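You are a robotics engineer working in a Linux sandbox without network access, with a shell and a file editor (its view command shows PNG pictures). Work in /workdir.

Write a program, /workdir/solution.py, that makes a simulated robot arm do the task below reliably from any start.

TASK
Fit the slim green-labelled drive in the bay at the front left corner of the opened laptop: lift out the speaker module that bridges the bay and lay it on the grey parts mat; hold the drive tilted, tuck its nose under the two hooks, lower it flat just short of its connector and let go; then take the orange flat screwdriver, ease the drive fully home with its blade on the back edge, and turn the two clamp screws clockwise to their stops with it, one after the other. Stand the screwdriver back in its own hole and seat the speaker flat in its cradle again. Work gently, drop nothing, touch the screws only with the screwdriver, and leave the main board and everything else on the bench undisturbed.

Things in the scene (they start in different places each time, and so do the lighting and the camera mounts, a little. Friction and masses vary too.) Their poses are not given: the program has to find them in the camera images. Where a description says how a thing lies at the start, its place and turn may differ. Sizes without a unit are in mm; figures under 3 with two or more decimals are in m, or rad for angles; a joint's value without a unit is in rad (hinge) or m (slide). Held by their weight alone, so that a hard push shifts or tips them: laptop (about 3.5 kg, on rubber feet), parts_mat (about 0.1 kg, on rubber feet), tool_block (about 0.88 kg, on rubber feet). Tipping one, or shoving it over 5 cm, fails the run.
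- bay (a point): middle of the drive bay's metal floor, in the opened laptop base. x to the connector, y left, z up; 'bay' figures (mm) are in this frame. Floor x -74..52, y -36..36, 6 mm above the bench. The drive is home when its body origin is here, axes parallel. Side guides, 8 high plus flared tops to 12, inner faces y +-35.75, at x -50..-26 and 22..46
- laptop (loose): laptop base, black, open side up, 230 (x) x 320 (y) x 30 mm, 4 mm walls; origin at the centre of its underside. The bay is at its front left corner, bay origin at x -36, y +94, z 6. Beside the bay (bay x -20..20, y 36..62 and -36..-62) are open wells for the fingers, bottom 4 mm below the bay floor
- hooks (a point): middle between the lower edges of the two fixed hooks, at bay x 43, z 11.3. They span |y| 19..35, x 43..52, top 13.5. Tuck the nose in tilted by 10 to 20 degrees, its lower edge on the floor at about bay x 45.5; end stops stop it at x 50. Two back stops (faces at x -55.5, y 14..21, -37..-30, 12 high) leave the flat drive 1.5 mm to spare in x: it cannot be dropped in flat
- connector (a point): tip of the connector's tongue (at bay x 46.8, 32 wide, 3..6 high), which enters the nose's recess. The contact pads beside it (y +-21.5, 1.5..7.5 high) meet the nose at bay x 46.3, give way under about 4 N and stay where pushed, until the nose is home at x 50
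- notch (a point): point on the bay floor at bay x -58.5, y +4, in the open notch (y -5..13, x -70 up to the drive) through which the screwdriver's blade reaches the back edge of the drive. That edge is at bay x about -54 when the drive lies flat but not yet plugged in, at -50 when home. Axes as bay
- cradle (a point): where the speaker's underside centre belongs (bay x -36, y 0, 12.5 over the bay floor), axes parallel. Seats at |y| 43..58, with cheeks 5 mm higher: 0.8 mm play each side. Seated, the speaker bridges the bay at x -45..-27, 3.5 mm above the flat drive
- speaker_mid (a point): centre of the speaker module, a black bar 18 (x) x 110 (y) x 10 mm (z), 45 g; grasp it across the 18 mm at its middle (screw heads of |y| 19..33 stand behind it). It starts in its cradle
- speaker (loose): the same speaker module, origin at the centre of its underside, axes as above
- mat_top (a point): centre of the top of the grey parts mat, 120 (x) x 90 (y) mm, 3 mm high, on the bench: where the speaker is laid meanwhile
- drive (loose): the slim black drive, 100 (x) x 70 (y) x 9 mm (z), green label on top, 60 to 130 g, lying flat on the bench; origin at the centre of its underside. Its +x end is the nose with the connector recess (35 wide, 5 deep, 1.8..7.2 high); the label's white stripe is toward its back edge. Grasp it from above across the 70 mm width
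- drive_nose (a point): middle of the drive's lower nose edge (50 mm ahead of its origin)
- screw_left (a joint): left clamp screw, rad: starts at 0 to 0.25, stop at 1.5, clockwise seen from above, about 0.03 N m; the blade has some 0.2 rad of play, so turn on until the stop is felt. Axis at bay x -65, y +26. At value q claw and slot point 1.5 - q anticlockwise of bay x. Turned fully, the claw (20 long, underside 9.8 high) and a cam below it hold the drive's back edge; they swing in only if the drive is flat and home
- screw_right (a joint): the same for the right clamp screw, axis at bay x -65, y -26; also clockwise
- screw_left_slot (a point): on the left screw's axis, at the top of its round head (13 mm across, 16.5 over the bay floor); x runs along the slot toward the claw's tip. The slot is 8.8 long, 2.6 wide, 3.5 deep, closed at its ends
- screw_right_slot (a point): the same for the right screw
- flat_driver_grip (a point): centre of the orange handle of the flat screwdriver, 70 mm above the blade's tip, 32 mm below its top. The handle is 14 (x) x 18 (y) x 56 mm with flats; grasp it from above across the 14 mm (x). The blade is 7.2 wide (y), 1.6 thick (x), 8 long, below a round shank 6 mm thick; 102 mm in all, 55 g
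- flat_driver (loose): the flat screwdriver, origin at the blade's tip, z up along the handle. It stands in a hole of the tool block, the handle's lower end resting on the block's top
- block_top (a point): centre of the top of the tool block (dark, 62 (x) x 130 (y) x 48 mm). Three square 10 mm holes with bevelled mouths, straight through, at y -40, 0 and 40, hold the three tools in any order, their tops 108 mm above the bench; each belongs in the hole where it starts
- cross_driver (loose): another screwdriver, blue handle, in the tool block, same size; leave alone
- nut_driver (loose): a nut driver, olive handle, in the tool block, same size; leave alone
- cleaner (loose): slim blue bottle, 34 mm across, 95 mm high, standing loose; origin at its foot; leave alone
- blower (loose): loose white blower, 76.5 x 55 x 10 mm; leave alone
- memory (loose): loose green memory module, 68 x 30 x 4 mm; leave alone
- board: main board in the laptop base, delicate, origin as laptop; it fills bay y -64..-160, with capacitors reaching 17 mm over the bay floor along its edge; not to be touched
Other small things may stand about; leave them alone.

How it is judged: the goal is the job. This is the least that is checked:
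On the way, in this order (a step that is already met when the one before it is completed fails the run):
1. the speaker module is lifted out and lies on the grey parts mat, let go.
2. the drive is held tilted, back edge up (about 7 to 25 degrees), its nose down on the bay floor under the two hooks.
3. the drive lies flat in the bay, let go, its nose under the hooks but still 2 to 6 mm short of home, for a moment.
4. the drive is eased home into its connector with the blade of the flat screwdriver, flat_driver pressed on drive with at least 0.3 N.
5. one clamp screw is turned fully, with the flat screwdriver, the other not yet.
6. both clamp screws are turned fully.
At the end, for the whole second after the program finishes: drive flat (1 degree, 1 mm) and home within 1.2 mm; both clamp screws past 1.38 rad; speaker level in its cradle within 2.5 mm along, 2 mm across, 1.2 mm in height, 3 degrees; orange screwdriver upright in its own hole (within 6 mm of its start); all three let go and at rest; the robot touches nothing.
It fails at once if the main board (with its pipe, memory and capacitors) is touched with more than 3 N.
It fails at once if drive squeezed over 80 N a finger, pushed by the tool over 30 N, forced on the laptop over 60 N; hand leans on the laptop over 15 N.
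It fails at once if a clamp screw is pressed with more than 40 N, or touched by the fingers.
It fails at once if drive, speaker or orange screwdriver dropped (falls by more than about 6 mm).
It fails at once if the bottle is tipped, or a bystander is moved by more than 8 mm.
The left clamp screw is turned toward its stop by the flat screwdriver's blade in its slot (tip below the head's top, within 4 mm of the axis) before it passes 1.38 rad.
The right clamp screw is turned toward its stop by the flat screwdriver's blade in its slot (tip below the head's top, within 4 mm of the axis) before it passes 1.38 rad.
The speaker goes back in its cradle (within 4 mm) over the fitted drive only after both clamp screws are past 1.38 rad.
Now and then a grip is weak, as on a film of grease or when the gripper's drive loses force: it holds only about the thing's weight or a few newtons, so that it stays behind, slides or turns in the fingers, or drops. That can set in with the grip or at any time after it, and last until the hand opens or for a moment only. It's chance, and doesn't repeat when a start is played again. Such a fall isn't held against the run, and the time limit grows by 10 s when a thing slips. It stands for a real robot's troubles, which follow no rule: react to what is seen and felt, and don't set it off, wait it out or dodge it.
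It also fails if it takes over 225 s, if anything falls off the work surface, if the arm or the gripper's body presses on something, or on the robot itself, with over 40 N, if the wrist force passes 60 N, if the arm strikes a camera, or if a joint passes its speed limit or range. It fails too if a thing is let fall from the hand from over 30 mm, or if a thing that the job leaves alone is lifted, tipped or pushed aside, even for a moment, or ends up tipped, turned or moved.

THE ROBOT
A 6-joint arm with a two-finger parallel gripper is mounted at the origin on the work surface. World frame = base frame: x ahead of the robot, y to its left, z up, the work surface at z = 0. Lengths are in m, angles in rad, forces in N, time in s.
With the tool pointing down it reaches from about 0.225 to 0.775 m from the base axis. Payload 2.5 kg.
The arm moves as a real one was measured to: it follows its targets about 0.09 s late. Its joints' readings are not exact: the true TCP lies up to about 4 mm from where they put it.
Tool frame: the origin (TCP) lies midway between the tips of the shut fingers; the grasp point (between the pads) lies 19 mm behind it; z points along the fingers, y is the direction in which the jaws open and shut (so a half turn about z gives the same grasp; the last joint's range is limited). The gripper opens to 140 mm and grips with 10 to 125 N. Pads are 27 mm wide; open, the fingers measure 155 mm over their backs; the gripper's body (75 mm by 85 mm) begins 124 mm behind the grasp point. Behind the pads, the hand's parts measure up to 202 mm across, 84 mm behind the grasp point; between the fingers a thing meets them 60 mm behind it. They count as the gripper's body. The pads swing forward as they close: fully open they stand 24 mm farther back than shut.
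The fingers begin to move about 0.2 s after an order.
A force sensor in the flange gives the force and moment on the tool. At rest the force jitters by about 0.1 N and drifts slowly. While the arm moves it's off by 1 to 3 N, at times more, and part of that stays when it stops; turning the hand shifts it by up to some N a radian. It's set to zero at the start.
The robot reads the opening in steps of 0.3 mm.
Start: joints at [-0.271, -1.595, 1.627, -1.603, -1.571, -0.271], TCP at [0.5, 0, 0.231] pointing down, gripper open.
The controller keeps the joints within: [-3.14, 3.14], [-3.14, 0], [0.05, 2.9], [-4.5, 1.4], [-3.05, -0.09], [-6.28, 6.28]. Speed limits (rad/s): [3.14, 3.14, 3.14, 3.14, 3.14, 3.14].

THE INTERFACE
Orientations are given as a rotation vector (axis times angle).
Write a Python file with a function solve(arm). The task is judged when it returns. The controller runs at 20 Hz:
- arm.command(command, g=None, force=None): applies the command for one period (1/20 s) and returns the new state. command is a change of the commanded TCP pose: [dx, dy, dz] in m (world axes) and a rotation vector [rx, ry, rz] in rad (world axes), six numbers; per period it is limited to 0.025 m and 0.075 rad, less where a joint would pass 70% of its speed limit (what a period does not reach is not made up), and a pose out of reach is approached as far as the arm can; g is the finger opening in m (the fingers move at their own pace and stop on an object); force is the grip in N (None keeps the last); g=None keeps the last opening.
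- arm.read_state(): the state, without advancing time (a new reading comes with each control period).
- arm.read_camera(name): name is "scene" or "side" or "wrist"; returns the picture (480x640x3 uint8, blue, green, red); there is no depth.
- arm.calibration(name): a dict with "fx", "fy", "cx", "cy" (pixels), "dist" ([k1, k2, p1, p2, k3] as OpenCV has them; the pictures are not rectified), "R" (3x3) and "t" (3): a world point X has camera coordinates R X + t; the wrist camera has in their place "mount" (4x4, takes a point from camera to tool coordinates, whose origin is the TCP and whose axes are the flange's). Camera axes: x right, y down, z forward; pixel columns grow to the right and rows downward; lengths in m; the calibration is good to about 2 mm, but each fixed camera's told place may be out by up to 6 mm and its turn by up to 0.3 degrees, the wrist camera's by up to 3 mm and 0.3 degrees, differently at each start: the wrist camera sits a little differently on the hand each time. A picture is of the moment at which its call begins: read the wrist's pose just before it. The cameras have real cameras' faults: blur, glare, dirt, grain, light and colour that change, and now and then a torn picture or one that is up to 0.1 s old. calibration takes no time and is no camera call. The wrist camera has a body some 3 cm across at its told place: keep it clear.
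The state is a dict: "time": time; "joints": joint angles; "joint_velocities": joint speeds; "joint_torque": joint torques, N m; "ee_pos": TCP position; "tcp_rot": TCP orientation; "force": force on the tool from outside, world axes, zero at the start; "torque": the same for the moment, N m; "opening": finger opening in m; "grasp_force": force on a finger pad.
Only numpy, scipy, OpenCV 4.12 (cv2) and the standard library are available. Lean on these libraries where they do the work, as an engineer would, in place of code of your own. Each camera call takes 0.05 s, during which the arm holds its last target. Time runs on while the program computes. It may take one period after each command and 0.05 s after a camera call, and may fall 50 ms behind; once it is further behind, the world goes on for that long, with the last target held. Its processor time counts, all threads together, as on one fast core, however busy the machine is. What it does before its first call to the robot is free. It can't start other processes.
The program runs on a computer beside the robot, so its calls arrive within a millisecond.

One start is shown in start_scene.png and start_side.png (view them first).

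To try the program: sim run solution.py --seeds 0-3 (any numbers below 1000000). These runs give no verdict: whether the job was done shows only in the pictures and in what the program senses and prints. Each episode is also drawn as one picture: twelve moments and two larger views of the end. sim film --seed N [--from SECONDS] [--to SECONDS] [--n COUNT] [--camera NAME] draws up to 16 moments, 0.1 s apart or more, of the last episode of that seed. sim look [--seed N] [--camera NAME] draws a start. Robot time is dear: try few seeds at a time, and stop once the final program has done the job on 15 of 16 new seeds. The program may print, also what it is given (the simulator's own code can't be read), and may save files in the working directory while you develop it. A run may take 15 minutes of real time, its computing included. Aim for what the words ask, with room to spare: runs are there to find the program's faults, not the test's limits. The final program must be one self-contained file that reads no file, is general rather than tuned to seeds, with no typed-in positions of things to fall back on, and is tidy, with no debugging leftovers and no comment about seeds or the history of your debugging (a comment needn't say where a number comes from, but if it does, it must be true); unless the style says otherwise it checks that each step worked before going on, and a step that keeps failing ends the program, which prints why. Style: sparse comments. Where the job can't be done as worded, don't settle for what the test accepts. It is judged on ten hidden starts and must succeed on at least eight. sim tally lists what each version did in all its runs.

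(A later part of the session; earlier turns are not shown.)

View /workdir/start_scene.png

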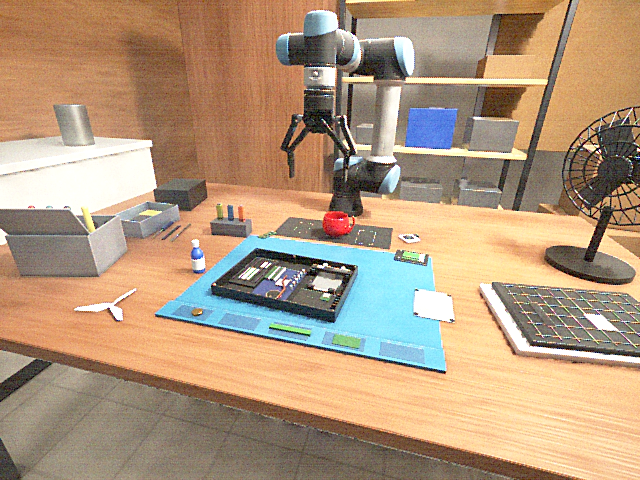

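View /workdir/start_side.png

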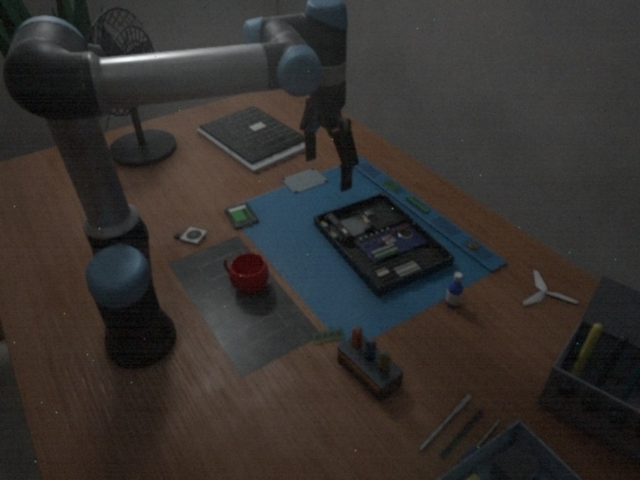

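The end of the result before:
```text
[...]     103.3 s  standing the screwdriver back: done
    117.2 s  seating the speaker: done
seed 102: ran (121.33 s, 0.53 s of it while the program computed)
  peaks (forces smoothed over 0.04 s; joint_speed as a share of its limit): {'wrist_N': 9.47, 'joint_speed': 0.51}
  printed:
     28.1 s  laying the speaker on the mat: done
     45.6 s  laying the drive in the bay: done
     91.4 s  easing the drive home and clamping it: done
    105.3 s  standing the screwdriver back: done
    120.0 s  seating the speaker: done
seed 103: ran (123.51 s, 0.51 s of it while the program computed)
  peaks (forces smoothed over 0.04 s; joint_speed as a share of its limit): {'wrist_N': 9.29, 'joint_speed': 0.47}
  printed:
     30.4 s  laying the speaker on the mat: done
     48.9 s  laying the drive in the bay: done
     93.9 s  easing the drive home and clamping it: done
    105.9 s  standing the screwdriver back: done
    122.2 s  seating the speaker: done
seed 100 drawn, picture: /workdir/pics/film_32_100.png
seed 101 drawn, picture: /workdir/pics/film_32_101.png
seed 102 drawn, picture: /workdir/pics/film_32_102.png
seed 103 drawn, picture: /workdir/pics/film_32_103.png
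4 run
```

```bash
cd /workdir; md5sum solution.py; sim run solution.py --seeds 104-107 2>&1 | tail -60
```

```text
6122f1fe9ad3e0609d986c2754845259  solution.py
seed 104: ran (134.91 s, 0.81 s of it while the program computed)
  peaks (forces smoothed over 0.04 s; joint_speed as a share of its limit): {'wrist_N': 12.15, 'joint_speed': 0.5}
  printed:
     22.1 s  laying the speaker on the mat: it slipped out of the fingers
     40.7 s  laying the speaker on the mat: done
     61.0 s  laying the drive in the bay: done
    105.5 s  easing the drive home and clamping it: done
    117.5 s  standing the screwdriver back: done
    133.6 s  seating the speaker: done
seed 105: ran (133.6 s, 0.85 s of it while the program computed)
  peaks (forces smoothed over 0.04 s; joint_speed as a share of its limit): {'wrist_N': 9.07, 'joint_speed': 0.47}
  printed:
     22.4 s  laying the speaker on the mat: the grip went weak
     41.1 s  laying the speaker on the mat: done
     62.4 s  laying the drive in the bay: done
    106.1 s  easing the drive home and clamping it: done
    118.5 s  standing the screwdriver back: done
    132.3 s  seating the speaker: done
seed 106: ran (123.44 s, 0.69 s of it while the program computed)
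  peaks (forces smoothed over 0.04 s; joint_speed as a share of its limit): {'wrist_N': 8.28, 'joint_speed': 0.49}
  printed:
     31.2 s  laying the speaker on the mat: done
     50.3 s  laying the drive in the bay: done
     95.3 s  easing the drive home and clamping it: done
    107.3 s  standing the screwdriver back: done
    122.1 s  seating the speaker: done
seed 107: ran (123.07 s, 0.53 s of it while the program computed)
  peaks (forces smoothed over 0.04 s; joint_speed as a share of its limit): {'wrist_N': 13.15, 'joint_speed': 0.48}
  printed:
     28.3 s  laying the speaker on the mat: done
     48.4 s  laying the drive in the bay: done
     93.9 s  easing the drive home and clamping it: done
    105.7 s  standing the screwdriver back: done
    121.8 s  seating the speaker: done
seed 104 drawn, picture: /workdir/pics/film_36_104.png
seed 105 drawn, picture: /workdir/pics/film_36_105.png
seed 106 drawn, picture: /workdir/pics/film_36_106.png
seed 107 drawn, picture: /workdir/pics/film_36_107.png
4 run
```

```bash
cd /workdir; sim film --seed 104 --from 20 --to 26 --n 16 --camera side; sim film --seed 105 --from 20 --to 26 --n 16 --camera side; grep -n "slipped out\|went weak" solution.py
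```

View /workdir/pics/film_36_104.png

```bash
cd /workdir; sed -n 1,520p solution.py
```

```bash
cd /workdir; sed -n 520,1040p solution.py
```

```text
picture: /workdir/pics/part_2_104.png
picture: /workdir/pics/part_3_105.png
315:            raise Slip("it slipped out of the fingers")
401:            raise Slip("the grip went weak")
```

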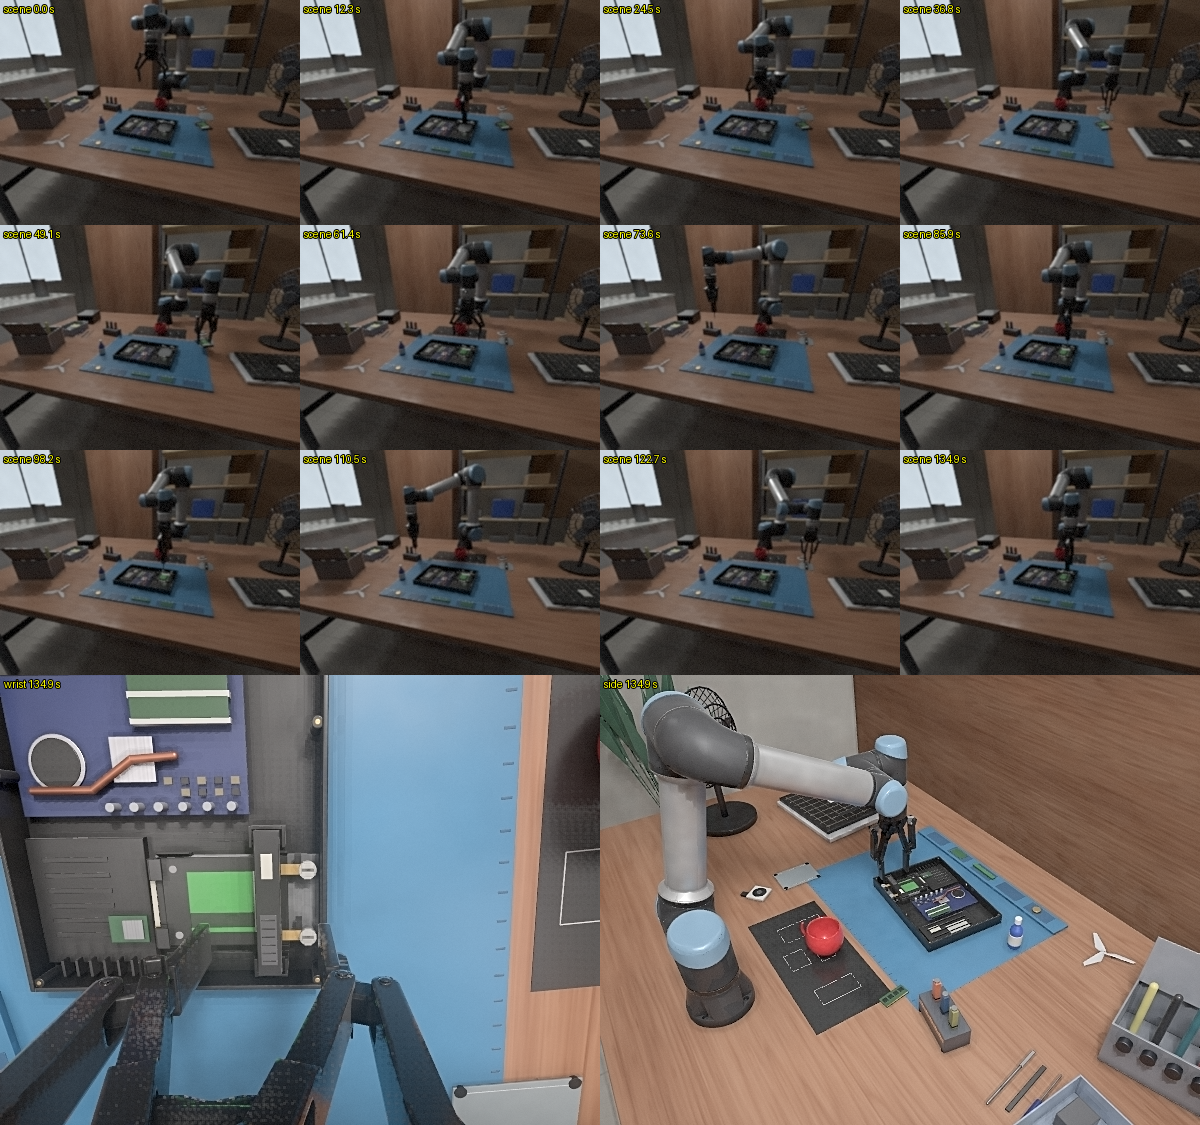

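```text
"""Fit the drive in the laptop's bay. Lengths are in mm, angles in rad, poses are 4x4 matrices.

Things are found by fitting models of their markings to the wrist camera's pictures; heights come from light touches.
"""
import cv2
import numpy as np
from numpy.linalg import inv, norm
from scipy import fft
from scipy.optimize import least_squares
from scipy.spatial.transform import Rotation

cv2.setNumThreads(1)

DT = 0.05
QUARTER = np.pi / 2
FLIP = np.diag([1.0, -1, -1, 1])
DOWN = np.array([0, 0, -1.0])
LIGHT, BRASS, WARM, GREEN = range(4)
EITHER = 4  # added to a channel: the edge may rise or fall


class Setback(Exception):
    """A step did not work, but can be tried again."""


class Slip(Setback):
    """The grip cannot be trusted."""


class Failure(Exception):
    """The job cannot go on."""


def pose(p=(0, 0, 0), yaw=0.0, pitch=0.0, roll=0.0):
    m = np.eye(4)
    m[:3, :3] = Rotation.from_euler("ZYX", [yaw, pitch, roll]).as_matrix()
    m[:3, 3] = p
    return m


def nudge(v):
    m = np.eye(4)
    m[:3, :3] = Rotation.from_rotvec(v[3:]).as_matrix()
    m[:3, 3] = v[:3]
    return m


def up(z):
    return pose((0, 0, z))


def apply(m, p):
    return np.asarray(p, float) @ m[:3, :3].T + m[:3, 3]


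def angles_of(m):
    return Rotation.from_matrix(m[:3, :3]).as_euler("ZYX")


def tilt_of(m):
    return np.arccos(min(m[2, 2], 1))


def level(m):
    return pose(m[:3, 3], angles_of(m)[0])


def wrap(a):
    return (a + np.pi) % (2 * np.pi) - np.pi


def within_reach(m):
    m = m.copy()
    m[:2, 3] *= min(1, 750 / norm(m[:2, 3]))
    return m


def pad_retreat(opening):
    """How far the fingertips stand behind the TCP, the pads taken to swing on 100 mm links."""
    return 99.9 - np.sqrt(100 ** 2 - (opening / 2 - 4.9) ** 2)


# A model has one row per edge point: position, direction in which the colour channel falls, channel.
def disc(x, y, z, r, sign=1, channel=LIGHT):
    a = np.linspace(0, 2 * np.pi, 2 * max(6, int(1.6 * r)), endpoint=False)
    n = np.c_[np.cos(a), np.sin(a), 0 * a]
    return np.c_[[x, y, z] + r * n, sign * n, 0 * a + channel]


def box(x0, x1, y0, y1, z, sign=1, channel=LIGHT, sides="xXyY", step=2.5):
    def run(a, b):
        return np.linspace(a, b, max(2, round((b - a) / step)) + 2)[1:-1]

    edges = {"x": [(x0, y, z, -sign, 0, 0, channel) for y in run(y0, y1)],
             "X": [(x1, y, z, sign, 0, 0, channel) for y in run(y0, y1)],
             "y": [(x, y0, z, 0, -sign, 0, channel) for x in run(x0, x1)],
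             "Y": [(x, y1, z, 0, sign, 0, channel) for x in run(x0, x1)]}
    return np.vstack([edges[s] for s in sides]).astype(float)


def moved(model, m):
    return np.c_[apply(m, model[:, :3]), model[:, 3:6] @ m[:3, :3].T, model[:, 6]]


# In the bay frame: screw heads, posts, capacitors, chips, radio card, fan, processor, board, battery labels, rim.
LAPTOP = np.vstack(
    [disc(-65, y, 16, 6.7) for y in (26, -26)]
    + [disc(x, y, 21.8, 1.65) for x, y in ((-72, 59), (144, 59), (144, -94), (144, -247), (-72, -247), (-72, -124))]
    + [disc(-12 + 17 * k, -72, 16, 3.3) for k in range(6)]
    + [box(x - 3, x + 3, y - 2.5, y + 2.5, 6) for x, y in ((34, -90), (22, -82), (-2, -82))]
    + [box(64.1, 80, 13, 29, 8.2), box(61, 91.2, 9.8, 32.1, 6.6, channel=GREEN),
       disc(111, -102.1, 6.8, 17, -1), disc(111, -102.1, 6, 19.9), box(41, 71, -119.1, -89, 8.6),
       box(-15.8, 142.6, -156, -66, 3.2, -1, WARM, "xXY", 6),
       box(5.8, 66.2, -229.3, -198.9, 2, step=4), box(-39.1, -9, -204.2, -184, 2.2, step=4),
       box(-79, 151, -254.3, 65.9, 23, -1, step=12)])
SCREW = np.vstack([box(-4.4, 4.4, -1.3, 1.3, 16.5, -1, sides="yY", step=1.5), box(8, 20, -4, 4, 12, 1, BRASS, "XyY", 1)])
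SPEAKER = np.vstack([box(-4.1, 4.1, -39.1, -20.9, 10.1, step=1.5), box(-6, 6, 6.2, 46, 10.1)])
DRIVE = np.vstack(
    [disc(x, y, 9.1, 3) for x in (36, -36) for y in (26, -26)]
    + [box(-36.5, -24.3, -24, 24, 9.1), box(-24, 26, -24, 8, 9.1, sides="XyY"), box(-24, 26, 19.7, 24, 9.1, sides="yY")])
MAT = np.vstack([disc(x, y, 3, 6, -1) for x in (53, -53) for y in (40, -40)] + [box(-60, 60, -45, 45, 3, 1, WARM + EITHER, step=8)])
BLOCK = box(-31, 31, -65, 65, 48, 1, WARM + EITHER, step=5)
CAP = np.vstack([disc(0, 0, 102, 6, -1, WARM), box(-9, 9, -7, 7, 97.5, 1, WARM, step=3)])
# The screwdriver as seen between the fingers, x along its blade's edge: the handle's dark ring, the cap's front and back.
HANDLE = np.vstack(
    [box(9, 9, -3, 4.5, 50.5, 1, BRASS, "X", 0.7), box(9, 9, -3, 4.5, 47, 1, BRASS, "x", 0.7)]
    + [(6 * np.cos(a), 6 * np.sin(a), 99, -np.cos(a), -np.sin(a), 0, WARM) for a in np.linspace(-0.5, 0.9, 8)]
    + [(6 * np.cos(a), 6 * np.sin(a), 102, np.cos(a), np.sin(a), 0, LIGHT + EITHER) for a in np.linspace(2.5, 3.5, 12)])
RING = np.array([9, 0, 49])

# Spreads say how far a fit may move a pose: x, y, z, then turns about them.
LEVEL = (50, 50, 3, 1e-3, 1e-3, 1)
ON_SURFACE = (50, 50, 1e-3, 1e-3, 1e-3, 1)


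class Camera:
    def __init__(self, cal):
        self.K = np.array([[cal["fx"], 0, cal["cx"]], [0, cal["fy"], cal["cy"]], [0, 0, 1]])
        self.maps = cv2.initUndistortRectifyMap(self.K, np.array(cal["dist"]), None, self.K, (640, 480), cv2.CV_32FC1)
        self.told = np.array(cal["mount"], float)
        self.told[:3, 3] *= 1000
        self.mount = self.told.copy()

    def pixels(self, p):
        return p[..., :2] / p[..., 2:] * self.K.diagonal()[:2] + self.K[:2, 2]


class View:
    """A wrist picture, the tool pose it was taken from, and the part of it that the fingers leave clear."""

    def __init__(self, cam, picture, tool, opening):
        self.cam, self.tool = cam, tool
        self.bgr = cv2.remap(picture.astype(np.float32), *cam.maps, cv2.INTER_CUBIC, borderMode=cv2.BORDER_REPLICATE)
        b, g, r = cv2.split(cv2.GaussianBlur(self.bgr, (0, 0), 0.7))
        light = 0.114 * b + 0.587 * g + 0.299 * r
        self.channels = cv2.merge([light, light + 0.7 * (r - b), r - b, g - (b + r) / 2])
        self.clear = np.zeros((480, 640), np.uint8)
        self.clear[4:430, 4:-4] = 1
        if opening is not None:
            h, tip = opening / 2, -pad_retreat(opening)
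            pad = [(y, z) for y in (h - 1.5, h + 10) for z in (tip + 1, tip - 66)]
            links = [(h + 4, tip - 45), (h + 32, tip - 45), (h + 40, tip - 70), (h, tip - 66), (4, -145), (60, -145)]
            for side in (-1, 1):
                for outline, half in ((pad, 16), (links, 21)):
                    corners = apply(inv(cam.mount), [(x, side * y, z) for x in (-half, half) for y, z in outline])
                    cv2.fillConvexPoly(self.clear, cv2.convexHull(cam.pixels(corners).astype(np.int32)), 0)

    def to_camera(self):
        return inv(self.tool @ self.cam.mount)

    def project(self, p):
        return self.cam.pixels(apply(self.to_camera(), p))

    @staticmethod
    def sample(image, uv, how=cv2.INTER_LINEAR):
        uv = uv.astype(np.float32)
        return cv2.remap(image, uv[..., 0], uv[..., 1], how)

    def edges(self, model, at, reach):
        """Indices of the model's points found within reach, their pixels, the normals there, and how many were in sight."""
        m = moved(model, at)
        rows = np.arange(len(m))
        t = np.linspace(-1, 1, 25) * (reach + 0.6)
        uv = self.project(m[:, None, :3] + t[:, None] * m[:, None, 3:6])
        profile = self.sample(self.channels, uv, cv2.INTER_CUBIC)[rows, :, m[:, 6].astype(int) % EITHER]
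        fall = (profile[:, :-2] - profile[:, 2:]) / (t[2] - t[0])
        fall = np.where(m[:, 6:] >= EITHER, np.abs(fall), fall)
        k = np.argmax(fall * (1 - 0.5 * (t[1:-1] / t[-1]) ** 2), 1)
        weight = np.clip(fall - 0.5 * fall[rows, k][:, None], 0, None)
        lobe = np.cumsum(weight == 0, 1)
        weight *= lobe == lobe[rows, k][:, None]
        found = m[:, :3] + (weight @ t[1:-1] / (weight.sum(1) + 1e-9))[:, None] * m[:, 3:6]
        in_sight = self.sample(self.clear, uv, cv2.INTER_NEAREST).all(1)
        ok = np.flatnonzero(in_sight & (k > 0) & (k < fall.shape[1] - 1) & (fall[rows, k] > 3))
        pixel = self.project(found)
        along = self.project(found + np.cross(m[:, 3:6], at[:3, 2])) - pixel
        normal = along[:, ::-1] * (1, -1) / norm(along, axis=1, keepdims=True)
        return ok, pixel[ok], normal[ok], in_sight.sum()

    def contrast(self, model, poses):
        """How well the model's edges show at each of many poses."""
        poses = np.array(poses)
        pairs = np.vstack([model[:, :3] - 0.9 * model[:, 3:6], model[:, :3] + 0.9 * model[:, 3:6]])
        uv = self.project(pairs @ poses[:, :3, :3].transpose(0, 2, 1) + poses[:, None, :3, 3])
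        values = self.sample(self.channels, uv)[:, np.arange(len(pairs)), np.tile(model[:, 6].astype(int) % EITHER, 2)]
        high, low = np.split(values, 2, axis=1)
        fall = np.where(model[:, 6] >= EITHER, np.abs(high - low), high - low)
        return np.mean(np.tanh(fall / 25) * self.sample(self.clear, uv, cv2.INTER_NEAREST)[:, :len(model)], 1)

    def search(self, model, centre, span, yaws):
        """Score and pose of the best match of a level model within span of centre."""
        radius = norm(model[:, :2], axis=1).max()
        cell = max(2.0, radius / 100)
        r = int(radius / cell) + 2
        n = int(span / cell) + r
        corner = np.add(centre, (-n * cell, -n * cell, np.median(model[:, 2])))
        warp = self.cam.K @ (self.to_camera() @ pose(corner))[:3, [0, 1, 3]] * (cell, cell, 1)

        def from_above(image, how):
            return cv2.warpPerspective(image, warp, (2 * n + 1, 2 * n + 1), flags=cv2.WARP_INVERSE_MAP | how)

        clear = cv2.erode(from_above(self.clear, cv2.INTER_NEAREST), None)
        top = cv2.GaussianBlur(from_above(self.channels, cv2.INTER_LINEAR), (0, 0), 0.7)
        slope = -(cv2.Sobel(top, -1, 1, 0) + 1j * cv2.Sobel(top, -1, 0, 1)) / 8
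        slope *= clear[..., None] / (np.abs(slope) + 4)
        shape = (fft.next_fast_len(2 * n + 1),) * 2

        def signed_if(c, direction):
            return direction if c < EITHER else direction ** 2 / (np.abs(direction) + 1e-6)

        spectra = {c: fft.fft2(signed_if(c, slope[..., c % EITHER]), shape) for c in set(model[:, 6].astype(int))}
        best = (-1, None)
        for yaw in yaws:
            m = moved(model, pose(yaw=yaw))
            ij = np.round(m[:, :2] / cell).astype(int) + r
            total = 0
            for c, spectrum in spectra.items():
                stamp, k = np.zeros(shape, np.complex64), m[:, 6] == c
                np.add.at(stamp, (ij[k, 1], ij[k, 0]), signed_if(c, m[k, 3] + 1j * m[k, 4]))
                total = total + spectrum * fft.fft2(stamp).conj()
            score = fft.ifft2(total).real[:2 * (n - r) + 1, :2 * (n - r) + 1] / len(m)
            j, i = np.unravel_index(score.argmax(), score.shape)
            if score[j, i] > best[0]:
                best = (score[j, i], pose(np.add(centre, ((i + r - n) * cell, (j + r - n) * cell, 0)), yaw))
        return best


def fit(views, model, at, spread=LEVEL, reaches=(4, 2, 1.2), calibrate=False):
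    """The pose that puts the model's edges on those in the views, and the share of the edges in sight that agree.

    Bright patches swell when overexposed, so the swell is fitted too; with calibrate, so is the camera's mount.
    """
    cam = views[0].cam
    sigma = np.r_[spread, 0.3, (2, 2, 2, 0.004, 0.004, 0.004) if calibrate else ()]
    x = np.zeros(len(sigma))

    def misfit(x):
        v = x * sigma
        mount = cam.told @ nudge(v[7:]) if calibrate else cam.mount
        body = at @ nudge(v[:6])
        return np.concatenate([
            np.sum((cam.pixels(apply(inv(view.tool @ mount) @ body, model[ok, :3])) - pixel) * normal, 1)
            + v[6] * (model[ok, 6] <= BRASS) for view, (ok, pixel, normal, _) in zip(views, found)])

    def cost(x, scale):
        e = misfit(x) / scale
        return np.r_[np.sign(e) * np.sqrt(np.log1p(e * e)), x]

    for reach in reaches:
        found = [view.edges(model, at @ nudge((x * sigma)[:6]), reach) for view in views]
        x = least_squares(cost, x, args=(0.4 * reach + 0.1,), method="lm", x_scale=1.0, max_nfev=100, ftol=1e-4).x
        if calibrate:
            cam.mount = cam.told @ nudge((x * sigma)[7:])
    in_sight = max(sum(f[3] for f in found), 0.4 * len(model))
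    return at @ nudge((x * sigma)[:6]), np.sum(np.abs(misfit(x)) < 0.8) / in_sight


def best_of(fits):
    return max(fits, key=lambda result: result[1])


class Robot:
    """The target q is x, y, z, yaw, pitch, roll of the hand frame: the tool frame turned so that its z points up."""

    def __init__(self, arm):
        self.arm = arm
        self.cam = Camera(arm.calibration("wrist"))
        self.state = arm.read_state()
        self.q = np.r_[self.hand()[:3, 3], angles_of(self.hand())]
        self.zero = np.zeros(6)
        self.turning_bias = np.zeros(3)
        self.holding = None  # opening and force of the present grip
        self.faltered = False

    def hand(self):
        return nudge(np.r_[np.array(self.state["ee_pos"]) * 1000, self.state["tcp_rot"]]) @ FLIP

    def opening(self):
        return self.state["opening"] * 1000

    def wrench(self):
        return np.r_[self.state["force"] - self.hand()[:3, :3] @ self.turning_bias, self.state["torque"]] - self.zero

    def target(self, m):
        yaw, pitch, roll = angles_of(m)
        return np.r_[m[:3, 3], self.q[3] + wrap(yaw - self.q[3]), pitch, roll]

    def step(self, q=None, **grip):
        q = self.q if q is None else q
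        turn = Rotation.from_euler("ZYX", q[3:]) * Rotation.from_euler("ZYX", self.q[3:]).inv()
        self.state = self.arm.command(np.r_[(q - self.q)[:3] / 1000, turn.as_rotvec()], **grip)
        self.q = q
        if self.holding and self.opening() < self.holding[0] - 6:
            self.holding = None
            raise Slip("it slipped out of the fingers")
        if self.holding and self.state["grasp_force"] < self.holding[1] / 2:
            self.faltered = True

    def wait(self, periods):
        """Hold still; returns the mean wrench."""
        readings = []
        for _ in range(periods):
            self.step()
            readings.append(self.wrench())
        return np.mean(readings, 0)

    def tare(self, settle=4):
        self.wait(settle)
        self.zero = self.zero + self.wait(4)

    def halt(self):
        self.step(np.r_[self.hand()[:3, 3], self.q[3:]])

    def move(self, goal, speed=300, via=None):
        """Smooth move to a hand pose or a q, bent toward via (x, y); stops if it meets something."""
        start, force = self.q, self.wrench()[:3]
        goal = self.target(goal) if np.ndim(goal) == 2 else np.array(goal, float)
        middle = (start + goal) / 2
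        if via is not None:
            middle[:2] = via
        distance = norm((middle - start)[:3]) + norm((goal - middle)[:3])
        angle = norm((goal - start)[3:])
        seconds = max(1.5 * distance / speed, angle / 0.9, np.sqrt(distance / 200), np.sqrt(angle), DT)
        fastest = 0
        for u in np.linspace(0, 1, int(np.ceil(seconds / DT)) + 1)[1:]:
            u = u * u * (3 - 2 * u)
            self.step((1 - u) ** 2 * start + 2 * u * (1 - u) * middle + u * u * goal)
            if norm(self.wrench()[:3] - force) > 14:
                self.step(self.target(self.hand()))
                raise Setback("the hand met something on its way")
            fastest = max(fastest, np.abs(self.state["joint_velocities"]).max())
        if fastest > 1.9:
            # The controller may have cut the motion short at a joint's speed limit.
            self.wait(8)
            self.q = self.target(self.hand())
            self.move(goal, speed / 2)

    def shift(self, d, speed=300):
        self.move(self.q + np.r_[d, 0, 0, 0], speed)

    def rise(self, z, speed=300):
        if self.q[2] < z:
            self.shift((0, 0, z - self.q[2]), speed)

    def travel(self, goal, height, speed=300):
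        """Level move to above goal. Left of the laptop it follows an L, away from what stands near the base."""
        self.rise(max(height, goal[2, 3]), 150)
        near, far = sorted((self.q[:2], goal[:2, 3]), key=lambda p: p[0])
        self.move(np.r_[goal[:2, 3], self.q[2], angles_of(goal)], speed, (far[0], near[1]) if near[1] > far[1] else None)

    def creep(self, direction, distance, speed, limit, give=0.0):
        """Go on until the force against the motion passes limit, giving way sideways by give mm/N a period."""
        d, distance = np.asarray(direction, float), max(distance, 0)
        n = max(1, int(np.ceil(distance / speed / DT)))
        for k in range(n + 3):
            side = self.wrench()[:3] - d * (self.wrench()[:3] @ d)
            self.step(self.q + np.r_[d * distance / n * (k < n) + give * (side - np.clip(side, -1.2, 1.2)), 0, 0, 0])
            if -self.wrench()[:3] @ d > limit:
                self.halt()
                return True
        return False

    def fingers(self, opening, force=None, wait=True):
        self.holding = None
        self.step(g=opening / 1000, force=force)
        history = []
        while wait and len(history) < 40 and (len(history) < 8 or np.ptp(history[-3:]) > 0.35):
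            self.step()
            history.append(self.opening())

    def grip(self, width, force):
        self.fingers(0, force)
        closed = self.opening()
        if abs(closed - width + 1) > 3 or self.state["grasp_force"] < force / 2:
            self.fingers(max(closed, width) + 7)
            raise Setback("no firm grip at %.0f mm" % closed)
        self.holding, self.faltered = (closed, force), False

    def check_grip(self):
        if self.faltered:
            raise Slip("the grip went weak")

    def look(self, settle=5, mask=True):
        self.wait(settle)
        picture = np.mean([self.arm.read_camera("wrist") for _ in range(3)], 0, dtype=np.float32)
        self.state = self.arm.read_state()
        return View(self.cam, picture, self.hand() @ FLIP, self.opening() if mask else None)


CRADLE = pose((-36, 0, 12.5))
SCREWS = (pose((-65, 26, 0)), pose((-65, -26, 0)))
NOTCH = pose((-59.5, 4, 0), QUARTER)
NOSE = pose((50, 0, 0))
SPEAKER_GRASP = pose((0, 0, 2.5), -QUARTER)
DRIVE_GRASP = pose((2, 0, 1.8 - pad_retreat(68)))
TOOL_GRASP = up(51)
TILT = np.radians(13)
TURNED = 0.05
LOW, HIGH = 48, 135


class Job:
    def __init__(self, arm):
        self.r = Robot(arm)
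        self.bay = self.mat = self.drive = self.drive_start = self.speaker = self.hole = self.tip = None
        self.handle = HANDLE
        self.angles, self.troubles = [], []
        self.drive_home = self.regripped = False
        self.jaw_yaw = 0.0  # turn of the jaws against the hand frame, as seen on the held drive

    def in_bay(self, m):
        return inv(self.bay) @ m

    def attempt(self, name, step, recover):
        self.troubles = []
        while len(self.troubles) < 5:
            try:
                if self.troubles:
                    recover()
                step()
                print("%5.1f s  %s: done" % (self.r.state["time"], name))
                return
            except Setback as why:
                print("%5.1f s  %s: %s" % (self.r.state["time"], name, why))
                self.troubles.append(why)
        raise Failure("%s keeps failing" % name)

    # ---- finding things

    def survey(self, wanted, places):
        """Look down from one place after another until all of {name: (model, height, yaws in degrees)} are found."""
        r, found = self.r, {}
        for x, y, z in places:
            r.rise(HIGH)
            r.move((x, y, z, 0, 0, 0))
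            view = r.look()
            for name, (model, height, yaws) in wanted.items():
                if name not in found:
                    score, at = view.search(model, (x + 50, y, height), 250, np.radians(yaws))
                    at, agree = fit([view], model, at)
                    if score > 0.3 and agree > 0.7 and abs(at[2, 3] - height) < 9:
                        found[name] = level(at)
            if len(found) == len(wanted):
                return [found[name] for name in wanted]
        raise Failure("cannot find the " + " or the ".join(set(wanted) - set(found)))

    def locate(self, name, model, guess, viewpoints, spread):
        """Fit a thing that lies about at guess, trying further viewpoints if glare spoils the first."""
        best = (None, 0)
        for viewpoint in viewpoints:
            self.r.move(within_reach(level(guess) @ viewpoint))
            view = self.r.look()
            results = [best, fit([view], model, guess, spread)]
            if results[1][1] < 0.9:
                results.append(fit([view], model, guess, spread, (1.5, 1.2)))
                _, at = view.search(model, guess[:3, 3], 12, angles_of(guess)[0] + np.linspace(-0.12, 0.12, 7))
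                results.append(fit([view], model, at, spread))
            best = best_of(results)
            if best[1] > 0.8:
                break
        if best[1] < 0.55:
            raise Setback("the %s is not where it should be" % name)
        return best[0]

    def find_fallen(self, name, model, spread):
        """Pose of a thing that lies, perhaps tilted, somewhere below the hand."""
        r = self.r
        centre = np.r_[r.q[:2], 10]
        r.rise(LOW + 30, 100)
        r.fingers(140, wait=False)
        views, guesses = [], []
        for dx, dy in ((-65, -55), (-65, 20), (-100, -20), (-30, 50)):
            r.move(np.r_[within_reach(pose(centre + (dx, dy, 90)))[:3, 3], 0, 0, 0])
            views.append(r.look())
            for dz in (-10, 2, 14):
                guesses.append(views[-1].search(model, centre + (0, 0, dz), 100, np.radians(np.arange(0, 360, 4)))[1])
            if len(views) > 1:
                at, agree = best_of(fit(views[-2:], model, at, spread, (6, 3, 2, 1.2)) for at in guesses[-6:])
                if agree > 0.72:
                    # Erring high keeps the fingertips clear of what lies under it.
                    return up(1) @ (at if tilt_of(at) > 0.05 else level(at))
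        raise Failure("cannot find the %s lying face up" % name)

    def screw_angle(self, k, views):
        """Direction of a screw's slot and claw, anticlockwise of bay x; None if it cannot be made out."""
        poses = [self.bay @ SCREWS[k] @ pose(yaw=a) for a in np.arange(-0.12, 1.7, 0.03)]
        at = poses[np.argmax(sum(view.contrast(SCREW, poses) for view in views))]
        at, agree = fit(views, SCREW, at, (1e-3,) * 5 + (0.1,), (1.2, 1.2))
        return angles_of(self.in_bay(at))[0] if agree > 0.35 else None

    def calibrate(self):
        """Find the bay. Seeing it with the hand turned three ways gives the camera's true mount; a touch gives the height."""
        r = self.r
        x, y, z = r.q[:3]
        self.bay, = self.survey({"laptop": (LAPTOP, 6, np.arange(-40, 41, 2))}, [(x, y, z), (x - 40, y + 100, z), (x + 60, y - 60, z)])
        r.move(self.bay @ pose((-10, -60, 120), QUARTER))
        views, rows, forces = [], [], []
        for yaw, place in ((QUARTER, (-10, -60, 50)), (0, (-45, -10, 50)), (-QUARTER, (-10, 30, 50))):
            r.move(self.bay @ pose(place, yaw))
            views.append(r.look())
```

```text
            views.append(r.look())
            rows.append(np.c_[r.hand()[:3, :2], np.eye(3)])
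            forces.append(r.wait(3)[:3])
        r.turning_bias[:2] = np.linalg.lstsq(np.vstack(rows), np.concatenate(forces), rcond=None)[0][:2]
        bay, agree = fit(views, LAPTOP, self.bay, (50, 50, 3, 0.003, 0.003, 1), (6, 3, 1.5, 1.2), calibrate=True)
        self.bay = level(bay)
        self.angles = [self.screw_angle(k, views) for k in range(2)]
        if agree < 0.55 or None in self.angles:
            raise Failure("the close views of the laptop are too poor")
        r.fingers(0, 20, wait=False)
        r.move(self.bay @ pose((5, 0, 50), -QUARTER))
        r.wait(8)
        r.move(self.bay @ pose((5, 0, 5), -QUARTER), 100)
        r.tare()
        if not r.creep(DOWN, 11, 4, 1.8):
            raise Failure("did not feel the bay's floor")
        error = self.in_bay(r.hand())[2, 3] + 0.1
        r.shift((0, 0, 40))
        self.bay[2, 3] += error
        r.cam.mount[2, 3] -= error
        self.speaker = self.bay @ CRADLE

    def find_loose_things(self):
        self.r.fingers(140, wait=False)
        self.drive, self.mat = self.survey(
            {"drive": (DRIVE, 0, np.arange(0, 360, 6)), "parts mat": (MAT, 0, np.arange(-90, 90, 5))},
            [(x, y, 250) for x, y in ((430, 300), (540, 260), (320, 280), (420, 170), (420, 400))])
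        self.drive_start = self.drive

    def find_tool(self):
        r = self.r
        r.fingers(140, wait=False)
        block, = self.survey({"tool block": (BLOCK, 0, np.arange(-90, 90, 4))},
                             [(x, y, 250) for x, y in ((430, -340), (530, -340), (330, -340), (430, -220), (430, -450))])
        for y in (0, 30, -30):
            r.move(block @ pose((-35, y, HIGH)))
            view = r.look()
            at, agree = fit([view], BLOCK, block)
            holes = [level(at) @ pose((0, side, 6), -QUARTER) for side in (-40, 0, 40)]
            axes = np.array([apply(hole, [(0, 0, z) for z in range(50, 80, 2)]) for hole in holes])
            blue, green, red = view.sample(view.bgr, view.project(axes)).mean(1).T
            orange = (red - green) / (blue + green + red)
            if agree > 0.65 and np.diff(np.sort(orange))[-1] > 0.02:
                self.hole = holes[np.argmax(orange)]
                return
        raise Failure("cannot make out the orange screwdriver")

    # ---- speaker and drive

    def grasp(self, hand, width, gap, force):
        r = self.r
        pads = apply(self.in_bay(hand), [(x, s * (width / 2 + y), 0) for x in (-14, 0, 14) for y in (0, gap + 7.5) for s in (-1, 1)])
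        on_board = np.all((pads > (-20, -164, -99)) & (pads < (147, -62, 22)), 1)
        on_screw = np.any([(norm(pads[:, :2] - s[:2, 3], axis=1) < 7.5) & (pads[:, 2] < 18) for s in SCREWS], 0)
        if np.any(on_board | on_screw):
            raise Failure("it cannot be grasped without touching the main board or a screw")
        r.fingers(width + 2 * gap, wait=False)
        r.move(hand @ up(35))
        r.wait(3)
        r.move(hand @ up(13), 100)
        r.tare(2)
        if r.creep(-hand[:3, 2], 13, 12, 3):
            short = (inv(hand) @ r.hand())[2, 3]
            r.shift(hand[:3, 2])
            if short > 3:
                raise Setback("the fingers met something beside it")
        r.grip(width, force)

    def set_down(self, height):
        """Lower what is held until it lands, press it level with a light grip, and let go."""
        r = self.r
        r.tare()
        if r.creep(DOWN, r.q[2] - height, 10, 2):
            r.fingers(0, 10)
            r.creep(DOWN, r.q[2] - height, 5, 6)
        r.fingers(max(r.opening(), 17) + 8)

    def check_speaker(self, in_hand, play):
        r = self.r
        at, agree = fit([r.look()], SPEAKER, r.hand() @ in_hand, (1, 3, 1e-3, 1e-3, 1e-3, 1e-3), (3, 1.5, 1.2))
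        off = (inv(r.hand() @ in_hand) @ at)[:3, 3]
        r.check_grip()
        if agree < 0.5 or norm(off) > play:
            raise Slip("the speaker has moved in the fingers")
        return in_hand @ pose(off)

    def locate_speaker(self, guess):
        viewpoints = [pose((x, y, z), -QUARTER) for x, y, z in ((0, 15, 38), (25, 70, 45), (-30, 40, 70))]
        self.r.fingers(70, wait=False)
        return level(self.locate("speaker", SPEAKER, guess, viewpoints, ON_SURFACE))

    def move_speaker(self, where, height_known):
        r = self.r
        r.travel(level(self.speaker) @ SPEAKER_GRASP, LOW + 10)
        if tilt_of(self.speaker) < 0.01:
            self.speaker = self.locate_speaker(self.speaker)
        self.grasp(self.speaker @ SPEAKER_GRASP, 18, 3, 20)
        r.shift((0, 0, 9), 40)
        in_hand = self.check_speaker(pose(yaw=self.jaw_yaw) @ inv(SPEAKER_GRASP), 1.5)
        r.travel(where @ inv(in_hand), LOW, 200)
        r.move(up(18) @ where @ inv(in_hand), 120)
        in_hand = self.check_speaker(in_hand, 0.8)
        for across in (0, 0.9, -0.9):
            goal = where @ pose((across, 0, 0)) @ inv(in_hand)
            r.move(up(7) @ goal, 60)
            r.tare(2)
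            r.creep(DOWN, 9.5 if height_known else 12, 6, 2.5)
            short = r.q[2] - goal[2, 3]
            if short < 2.5 or not height_known:
                break
        else:
            raise Setback("the speaker does not go down into its cradle")
        r.fingers(24)
        r.shift((0, 0, 30), 120)
        self.speaker = self.locate_speaker(where if height_known else up(short) @ where)
        return inv(where) @ self.speaker

    def park_speaker(self):
        off = self.move_speaker(self.mat @ pose((0, 0, 3), QUARTER), False)
        if norm(off[:2, 3]) > 8:
            raise Setback("the speaker is not on the middle of the mat")

    def seat_speaker(self):
        off = self.move_speaker(self.bay @ CRADLE, True)
        if abs(off[0, 3]) > 1.3 or abs(off[1, 3]) > 1.8 or abs(angles_of(off)[0]) > 0.03:
            raise Setback("the speaker is not square in its cradle")

    def recover_speaker(self):
        r = self.r
        if r.holding:
            over_laptop = norm(self.in_bay(r.hand())[:2, 3]) < 80
            self.set_down(((self.bay @ CRADLE if over_laptop else self.mat @ up(2)) @ SPEAKER_GRASP)[2, 3])
        self.speaker = self.find_fallen("speaker", SPEAKER, (10, 10, 10, 0.2, 1e-3, 0.2))

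    def held_drive(self, expected):
        r = self.r
        view = r.look()
        spread = (3, 0.3, 2, 0.002, 0.1, 0.01)
        at, agree = fit([view], DRIVE, r.hand() @ expected, spread, (3, 1.5, 1.2))
        if agree < 0.7:
            poses = [r.hand() @ pose((x, 0, 0), pitch=a) @ expected for x in range(-8, 9) for a in np.linspace(-0.25, 0.25, 21)]
            at, agree = best_of([(at, agree), fit([view], DRIVE, poses[np.argmax(view.contrast(DRIVE, poses))], spread)])
        seen = inv(r.hand()) @ at
        slid = seen @ DRIVE_GRASP
        if agree < 0.45 or abs(slid[0, 3]) > 6 or abs(slid[2, 3]) > 3.5 or tilt_of(slid) > 0.14:
            raise Slip("the drive has moved in the fingers")
        return seen

    def locate_drive(self, guess, spread):
        self.r.fingers(100, wait=False)
        return self.locate("drive", DRIVE, guess, [pose(p) for p in ((-25, 0, 40), (-70, 30, 90), (-40, -50, 100))], spread)

    def nose_under_hooks(self, drive):
        x, y, z = self.in_bay(drive @ NOSE)[:3, 3]
        return 40 < x < 52 and abs(y) < 2.5 and z < 4 and abs(angles_of(self.in_bay(drive))[0]) < 0.06

    def fit_drive(self):
        r = self.r
        r.travel(level(self.drive), LOW + 10)
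        if tilt_of(self.drive) < 0.01:
            self.drive = level(self.locate_drive(self.drive, LEVEL))
        self.grasp(self.drive @ DRIVE_GRASP, 70, 4.5, 40)
        in_hand = inv(DRIVE_GRASP)

        def nose():
            return self.in_bay(r.hand() @ in_hand @ NOSE)

        def nose_at(x, z, tilt):
            return self.bay @ pose((x, 0, z), pitch=tilt) @ inv(in_hand @ NOSE)

        def slide(start, end, periods):
            """Lead the nose from one (x, z, tilt) to another, or until the drive meets something firm."""
            for point in np.linspace(start, end, periods):
                r.step(r.target(nose_at(*point)))
                if norm(r.wrench()[:3]) > 9:
                    r.halt()
                    break

        if self.nose_under_hooks(self.drive):
            in_hand = self.held_drive(in_hand)
            x, z, tilt = min(nose()[0, 3], 45.3), nose()[2, 3] + 0.6, angles_of(nose())[1]
            r.move(nose_at(x, z, tilt), 10)
            r.tare()
            slide((x, z, tilt), (x, z, TILT), 30)
        else:
            x = 38.5
            r.shift((0, 0, 8), 40)
            in_hand = self.held_drive(in_hand)
            r.check_grip()
            self.jaw_yaw = np.clip(angles_of(in_hand)[0], -0.008, 0.008)
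            r.travel(nose_at(x, 0, 0), LOW, 200)
            in_hand = self.held_drive(in_hand)
            r.move(nose_at(x, 16, TILT), 120)
            in_hand = self.held_drive(in_hand)
            r.move(nose_at(x, 2.5, TILT), 40)
        r.tare()
        r.creep(DOWN, nose()[2, 3] + 2, 3, 1.5, 0.02)
        in_hand = self.held_drive(in_hand)
        z = nose()[2, 3] + 0.2
        if abs(z) > 2:
            r.move(nose_at(38.5, z + 0.5, TILT), 10)
            r.move(nose_at(38.5, 16, TILT), 40)
            raise Setback("the nose does not reach the bay's floor")
        slide((x, z, TILT), (45.4, z, TILT), 20)
        in_hand = self.held_drive(in_hand)
        tucked = nose()[0, 3] > 44
        slide((45.4, z, TILT), (46, z, 0), 40)
        r.wait(3)
        r.fingers(78)
        r.shift((0, 0, 40), 100)
        self.drive = self.locate_drive(self.bay @ pose((-4, 0, 0)), (5, 5, 2, 0.002, 0.05, 0.1))
        off = self.in_bay(self.drive)
        if not (tucked and -5.8 < off[0, 3] < -2.3 and abs(off[1, 3]) < 1.6 and off[2, 3] < 2.5 and tilt_of(off) < 0.06):
            raise Setback("the drive does not lie flat just short of its connector")

    def recover_drive(self):
        r = self.r
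        if r.holding:
            hand = self.in_bay(r.hand())
            if hand[2, 3] < 14 and norm(hand[:2, 3]) < 15:
                self.set_down((self.bay @ DRIVE_GRASP)[2, 3])
            elif norm(r.q[:2] - self.drive[:2, 3]) < 10:
                self.set_down((self.drive @ DRIVE_GRASP)[2, 3])
            else:
                r.travel(self.drive_start @ DRIVE_GRASP, LOW + 30, 150)
                r.move(self.drive_start @ up(30), 40)
                self.set_down((self.drive_start @ DRIVE_GRASP)[2, 3])
        self.drive = self.find_fallen("drive", DRIVE, (10, 10, 10, 0.2, 0.2, 0.2))

    # ---- screwdriver; self.tip is its pose in the hand frame

    def hand_for(self, blade):
        return blade @ inv(self.tip)

    def correct_tip(self, change):
        self.tip = self.tip @ change
        self.handle = moved(self.handle, inv(change))

    def locate_cap(self):
        """The screwdriver in its hole, seen from straight above."""
        r = self.r
        r.travel(self.hole @ pose((-84, 22, 0)), HIGH - 8)
        r.move(self.hole @ pose((-84, 22, HIGH - 14)))
        at, agree = fit([r.look()], CAP, self.hole, (3, 3, 1e-3, 1e-3, 1e-3, 0.1), (3, 1.5, 1.2))
        off = (inv(self.hole) @ at)[:3, 3]
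        if agree < 0.5 or norm(off) > 4:
            raise Failure("the screwdriver is not in its hole")
        return self.hole @ pose(off)

    def see_tool(self, guess=None):
        """The screwdriver's apparent pose in the hand, near guess or else anywhere, and how well it fits."""
        r = self.r
        view = r.look(4, mask=False)
        spread = (2, 1e-3, 1e-3, 1e-3, 0.05, 1e-3)
        if guess is None:
            spread = (0.3, 1e-3, 5, 1e-3, 0.1, 1e-3)
            poses = [r.hand() @ pose((0, 0, 20 - z), pitch=a) @ up(-71)
                     for z in range(-18, 38) for a in np.linspace(-0.3, 0.3, 41)]
            guess = inv(r.hand()) @ poses[np.argmax(view.contrast(self.handle, poses))]
        at, agree = fit([view], moved(self.handle, up(-71)), r.hand() @ guess @ up(71), spread, (1.5, 1))
        return inv(r.hand()) @ at @ up(-71), agree

    def check_tool(self):
        seen, agree = self.see_tool(self.tip)
        drift = apply(inv(self.tip) @ seen, [(0, 0, 49), (0, 0, 100)])[:, 0]
        self.r.check_grip()
        if agree < 0.45 or abs(drift[0]) > 0.7 or abs(drift[1]) > 2:
            raise Slip("the screwdriver has moved in the fingers")

    def pick_tool(self):
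        r = self.r
        tool = self.locate_cap()
        r.fingers(26, wait=False)
        r.move(tool @ up(HIGH - 14))
        r.wait(6)
        r.move(tool @ TOOL_GRASP, 100)
        r.wait(3)
        r.grip(14, 60)
        self.tip, self.handle, self.regripped = inv(TOOL_GRASP), HANDLE, False
        # The first look, at a known grasp, is the reference against which slips are seen.
        self.handle = moved(HANDLE, TOOL_GRASP @ self.see_tool(self.tip)[0])
        r.shift((0, 0, 25), 80)
        self.check_tool()

    def carry_tool(self, goal):
        """Carry it well above the other tools and the bottle, to over a hand pose."""
        self.r.rise(HIGH + 50, 150)
        self.check_tool()
        self.r.travel(goal, HIGH + 50, 250)
        self.check_tool()

    def blade_over(self, frame):
        """Bring the blade to 24 mm over a point of the bay's floor."""
        r = self.r
        goal = self.hand_for(frame @ up(24))
        if norm(goal[:2, 3] - r.q[:2]) > 120:
            self.carry_tool(goal)
        r.move(goal, 200)
        self.check_tool()

    def lift_blade(self):
        self.r.rise(self.hand_for(self.bay @ up(24))[2, 3], 60)
        self.check_tool()

    def feel_notch(self):
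        """Touch the floor behind the drive, to learn how far the blade reaches below the hand."""
        r = self.r
        notch = self.bay @ NOTCH
        self.blade_over(notch)
        r.move(self.hand_for(notch @ up(16)), 60)
        r.tare(2)
        touched = r.creep(DOWN, 11, 8 if self.regripped else 14, 2.5) or r.creep(DOWN, 11, 4, 1.8)
        error = self.in_bay(r.hand() @ self.tip)[2, 3] + 0.1
        if not touched or abs(error) > (6 if self.regripped else 3):
            raise Slip("the blade does not find the floor of the notch")
        change = up(-error)
        if self.regripped:
            # The camera gave only the ring's line of sight; the touch tells where on that line it is.
            sight = apply(self.tip, RING) - (FLIP @ r.cam.mount)[:3, 3]
            change[0, 3] = -error * sight[0] / sight[2]
        self.correct_tip(change)
        self.regripped = False

    def push_home(self):
        r = self.r
        notch = self.bay @ NOTCH
        self.feel_notch()
        r.move(self.hand_for(notch @ up(2.5)))
        r.tare(2)
        r.creep(self.bay[:3, 0], 11, 4, 10)
        r.shift(-4 * self.bay[:3, 0], 20)
        self.lift_blade()
        for place in ((-50, -26), (-50, -60), (-20, -50)):
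            r.move(self.hand_for(self.bay @ pose((*place, 28), QUARTER)), 150)
            at, agree = fit([r.look()], DRIVE, self.bay @ pose((-1.5, 0, 0)), ON_SURFACE)
            if agree > 0.6:
                self.drive_home = self.in_bay(at)[0, 3] > -0.8
                break
        if not self.drive_home:
            raise Setback("the drive is not home")

    def enter_slot(self, slot):
        """Feel for the slot around where it was seen; returns the height of its bottom."""
        r = self.r
        r.move(self.hand_for(slot @ up(19)), 60)
        r.tare()
        for along, across in ((0, 0), (1.1, 0), (-1.1, 0), (0, 0.7), (0, -0.7), (2.2, 0), (-2.2, 0),
                              (1.1, 0.7), (1.1, -0.7), (-1.1, 0.7), (-1.1, -0.7)):
            r.move(self.hand_for(slot @ pose((along, across, 17.8))))
            r.wait(2)
            touched = r.creep(DOWN, 6.3, 4, 2)
            z = self.in_bay(r.hand() @ self.tip)[2, 3]
            r.check_grip()
            if not touched or z > 18:
                raise Slip("the blade does not meet the screw where it should")
            if z < 14.5:
                self.correct_tip(pose((-along, -across, 0)))
                return z
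            r.shift((0, 0, 1.5))
            self.check_tool()
        raise Setback("the blade does not enter the slot")

    def turn_screw(self, k):
        r = self.r
        angle = self.angles[k]
        self.blade_over(self.bay @ SCREWS[k] @ pose(yaw=angle))
        z = self.enter_slot(self.bay @ SCREWS[k] @ pose(yaw=angle)) + 0.5

        def turned(a):
            return r.target(self.hand_for(self.bay @ SCREWS[k] @ pose((0, 0, z), a)))

        r.move(turned(angle))
        # The loaded screw trails the blade by some 0.45 rad, and its stop shows as a small step in the torque.
        torques, self.angles[k], again = [], None, angle < 0.3
        while angle > (-0.9 if again else -0.68):
            angle -= DT * (0.7 if angle > -0.2 else 0.25)
            r.step(turned(angle))
            r.check_grip()
            if norm(r.wrench()[:3]) > 12:
                raise Setback("the blade binds in the slot")
            if angle < -0.25:
                torques.append(r.wrench()[5])
                rise = np.mean(torques[-5:]) - np.mean(torques[:14])
                if rise > 0.1 or (rise > 0.018 and angle < -0.52 and not again):
                    break
        r.move(turned(-0.05))
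        self.lift_blade()
        self.read_screw(k)
        if self.angles[k] > TURNED:
            raise Setback("the screw is short of its stop")

    def read_screw(self, k):
        for x, y, yaw in ((-69, 0, 0), (-78, 12, 0), (-65, -20, QUARTER)):
            self.r.move(self.hand_for(self.bay @ pose((x, SCREWS[k][1, 3] + y, 30), yaw)), 100)
            self.angles[k] = self.screw_angle(k, [self.r.look()])
            if self.angles[k] is not None:
                return
        raise Failure("cannot make out the screw")

    def work_with_tool(self):
        if not self.r.holding:
            self.pick_tool()
        if not self.drive_home:
            self.push_home()
        if self.regripped:
            self.feel_notch()
            self.lift_blade()
        for k in range(2):
            if self.angles[k] is None:
                self.blade_over(self.bay @ SCREWS[k])
                self.read_screw(k)
            if self.angles[k] > TURNED:
                self.turn_screw(k)

    def lower_into_hole(self):
        """Let the screwdriver down until its handle rests on the block; returns whether it got there."""
        r = self.r
        r.tare(2)
        rest = self.hand_for(self.hole)[2, 3]
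        for above, speed, limit, give in ((34, 8, 4, 0.03), (5, 22, 4, 0.03), (-4, 6, 2.5, 0)):
            if r.creep(DOWN, r.q[2] - rest - above, speed, limit, give):
                break
        height = (inv(self.hole) @ r.hand() @ self.tip)[2, 3]
        if height > 5:
            return False
        r.fingers(26)
        r.rise(HIGH - 8, 150)
        return True

    def stow_tool(self):
        r = self.r
        if r.holding:
            if self.regripped:
                self.feel_notch()
                self.lift_blade()
            self.carry_tool(self.hand_for(self.hole))
            for along in (0, 2.5, -2.5):
                r.move(self.hand_for(self.hole @ pose((along, 0, 45))), 150)
                self.check_tool()
                if self.lower_into_hole():
                    break
                r.rise(self.hand_for(self.hole @ up(45))[2, 3], 40)
            else:
                raise Setback("the blade does not find its hole")
        self.locate_cap()

    def measure_tool(self):
        self.tip, agree = self.see_tool()
        if agree < 0.45:
            raise Failure("cannot make out the screwdriver in the fingers")

    def recover_tool(self):
        """Stand the screwdriver in its hole or on its blade, whichever is at hand, and take a fresh grip."""
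        r = self.r
        if not r.holding:
            r.fingers(30)
            r.rise(HIGH, 100)
            return
        if len(self.troubles) == 1 and not isinstance(self.troubles[0], Slip):
            r.wait(2)
            self.lift_blade()
            return
        self.measure_tool()
        blade = r.hand() @ self.tip
        if norm(blade[:2, 3] - self.hole[:2, 3]) < 8:
            if blade[2, 3] > self.hole[2, 3] + 45:
                r.move(self.hand_for(self.hole @ up(45)), 100)
            if self.lower_into_hole():
                return
        if self.in_bay(blade)[2, 3] > 32:
            stand = self.bay @ pose((-35, 0, 24), QUARTER)
            r.travel(self.hand_for(stand), self.hand_for(up(HIGH))[2, 3], 150)
            self.measure_tool()
            r.move(self.hand_for(stand), 100)
        else:
            r.move(self.hand_for(level(blade)), 20)
        r.tare()
        r.creep(DOWN, r.q[2] - self.bay[2, 3] - min(-self.tip[2, 3], 51) + 1, 8, 2)
        self.measure_tool()
        standing = level(r.hand() @ self.tip)
        r.move(self.hand_for(standing), 20)
        r.fingers(17)
        r.move(standing @ TOOL_GRASP, 60)
        r.grip(14, 60)
        self.measure_tool()
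        self.regripped = True
        if tilt_of(self.tip) < 0.03:
            self.correct_tip(inv(self.tip) @ pose(apply(self.tip, RING) - RING))
        self.lift_blade()

    def run(self):
        self.calibrate()
        self.find_loose_things()
        self.attempt("laying the speaker on the mat", self.park_speaker, self.recover_speaker)
        self.attempt("laying the drive in the bay", self.fit_drive, self.recover_drive)
        self.find_tool()
        self.attempt("easing the drive home and clamping it", self.work_with_tool, self.recover_tool)
        self.attempt("standing the screwdriver back", self.stow_tool, self.recover_tool)
        self.attempt("seating the speaker", self.seat_speaker, self.recover_speaker)


def solve(arm):
    try:
        Job(arm).run()
    except (Failure, Setback) as why:
        print("giving up:", why)
```

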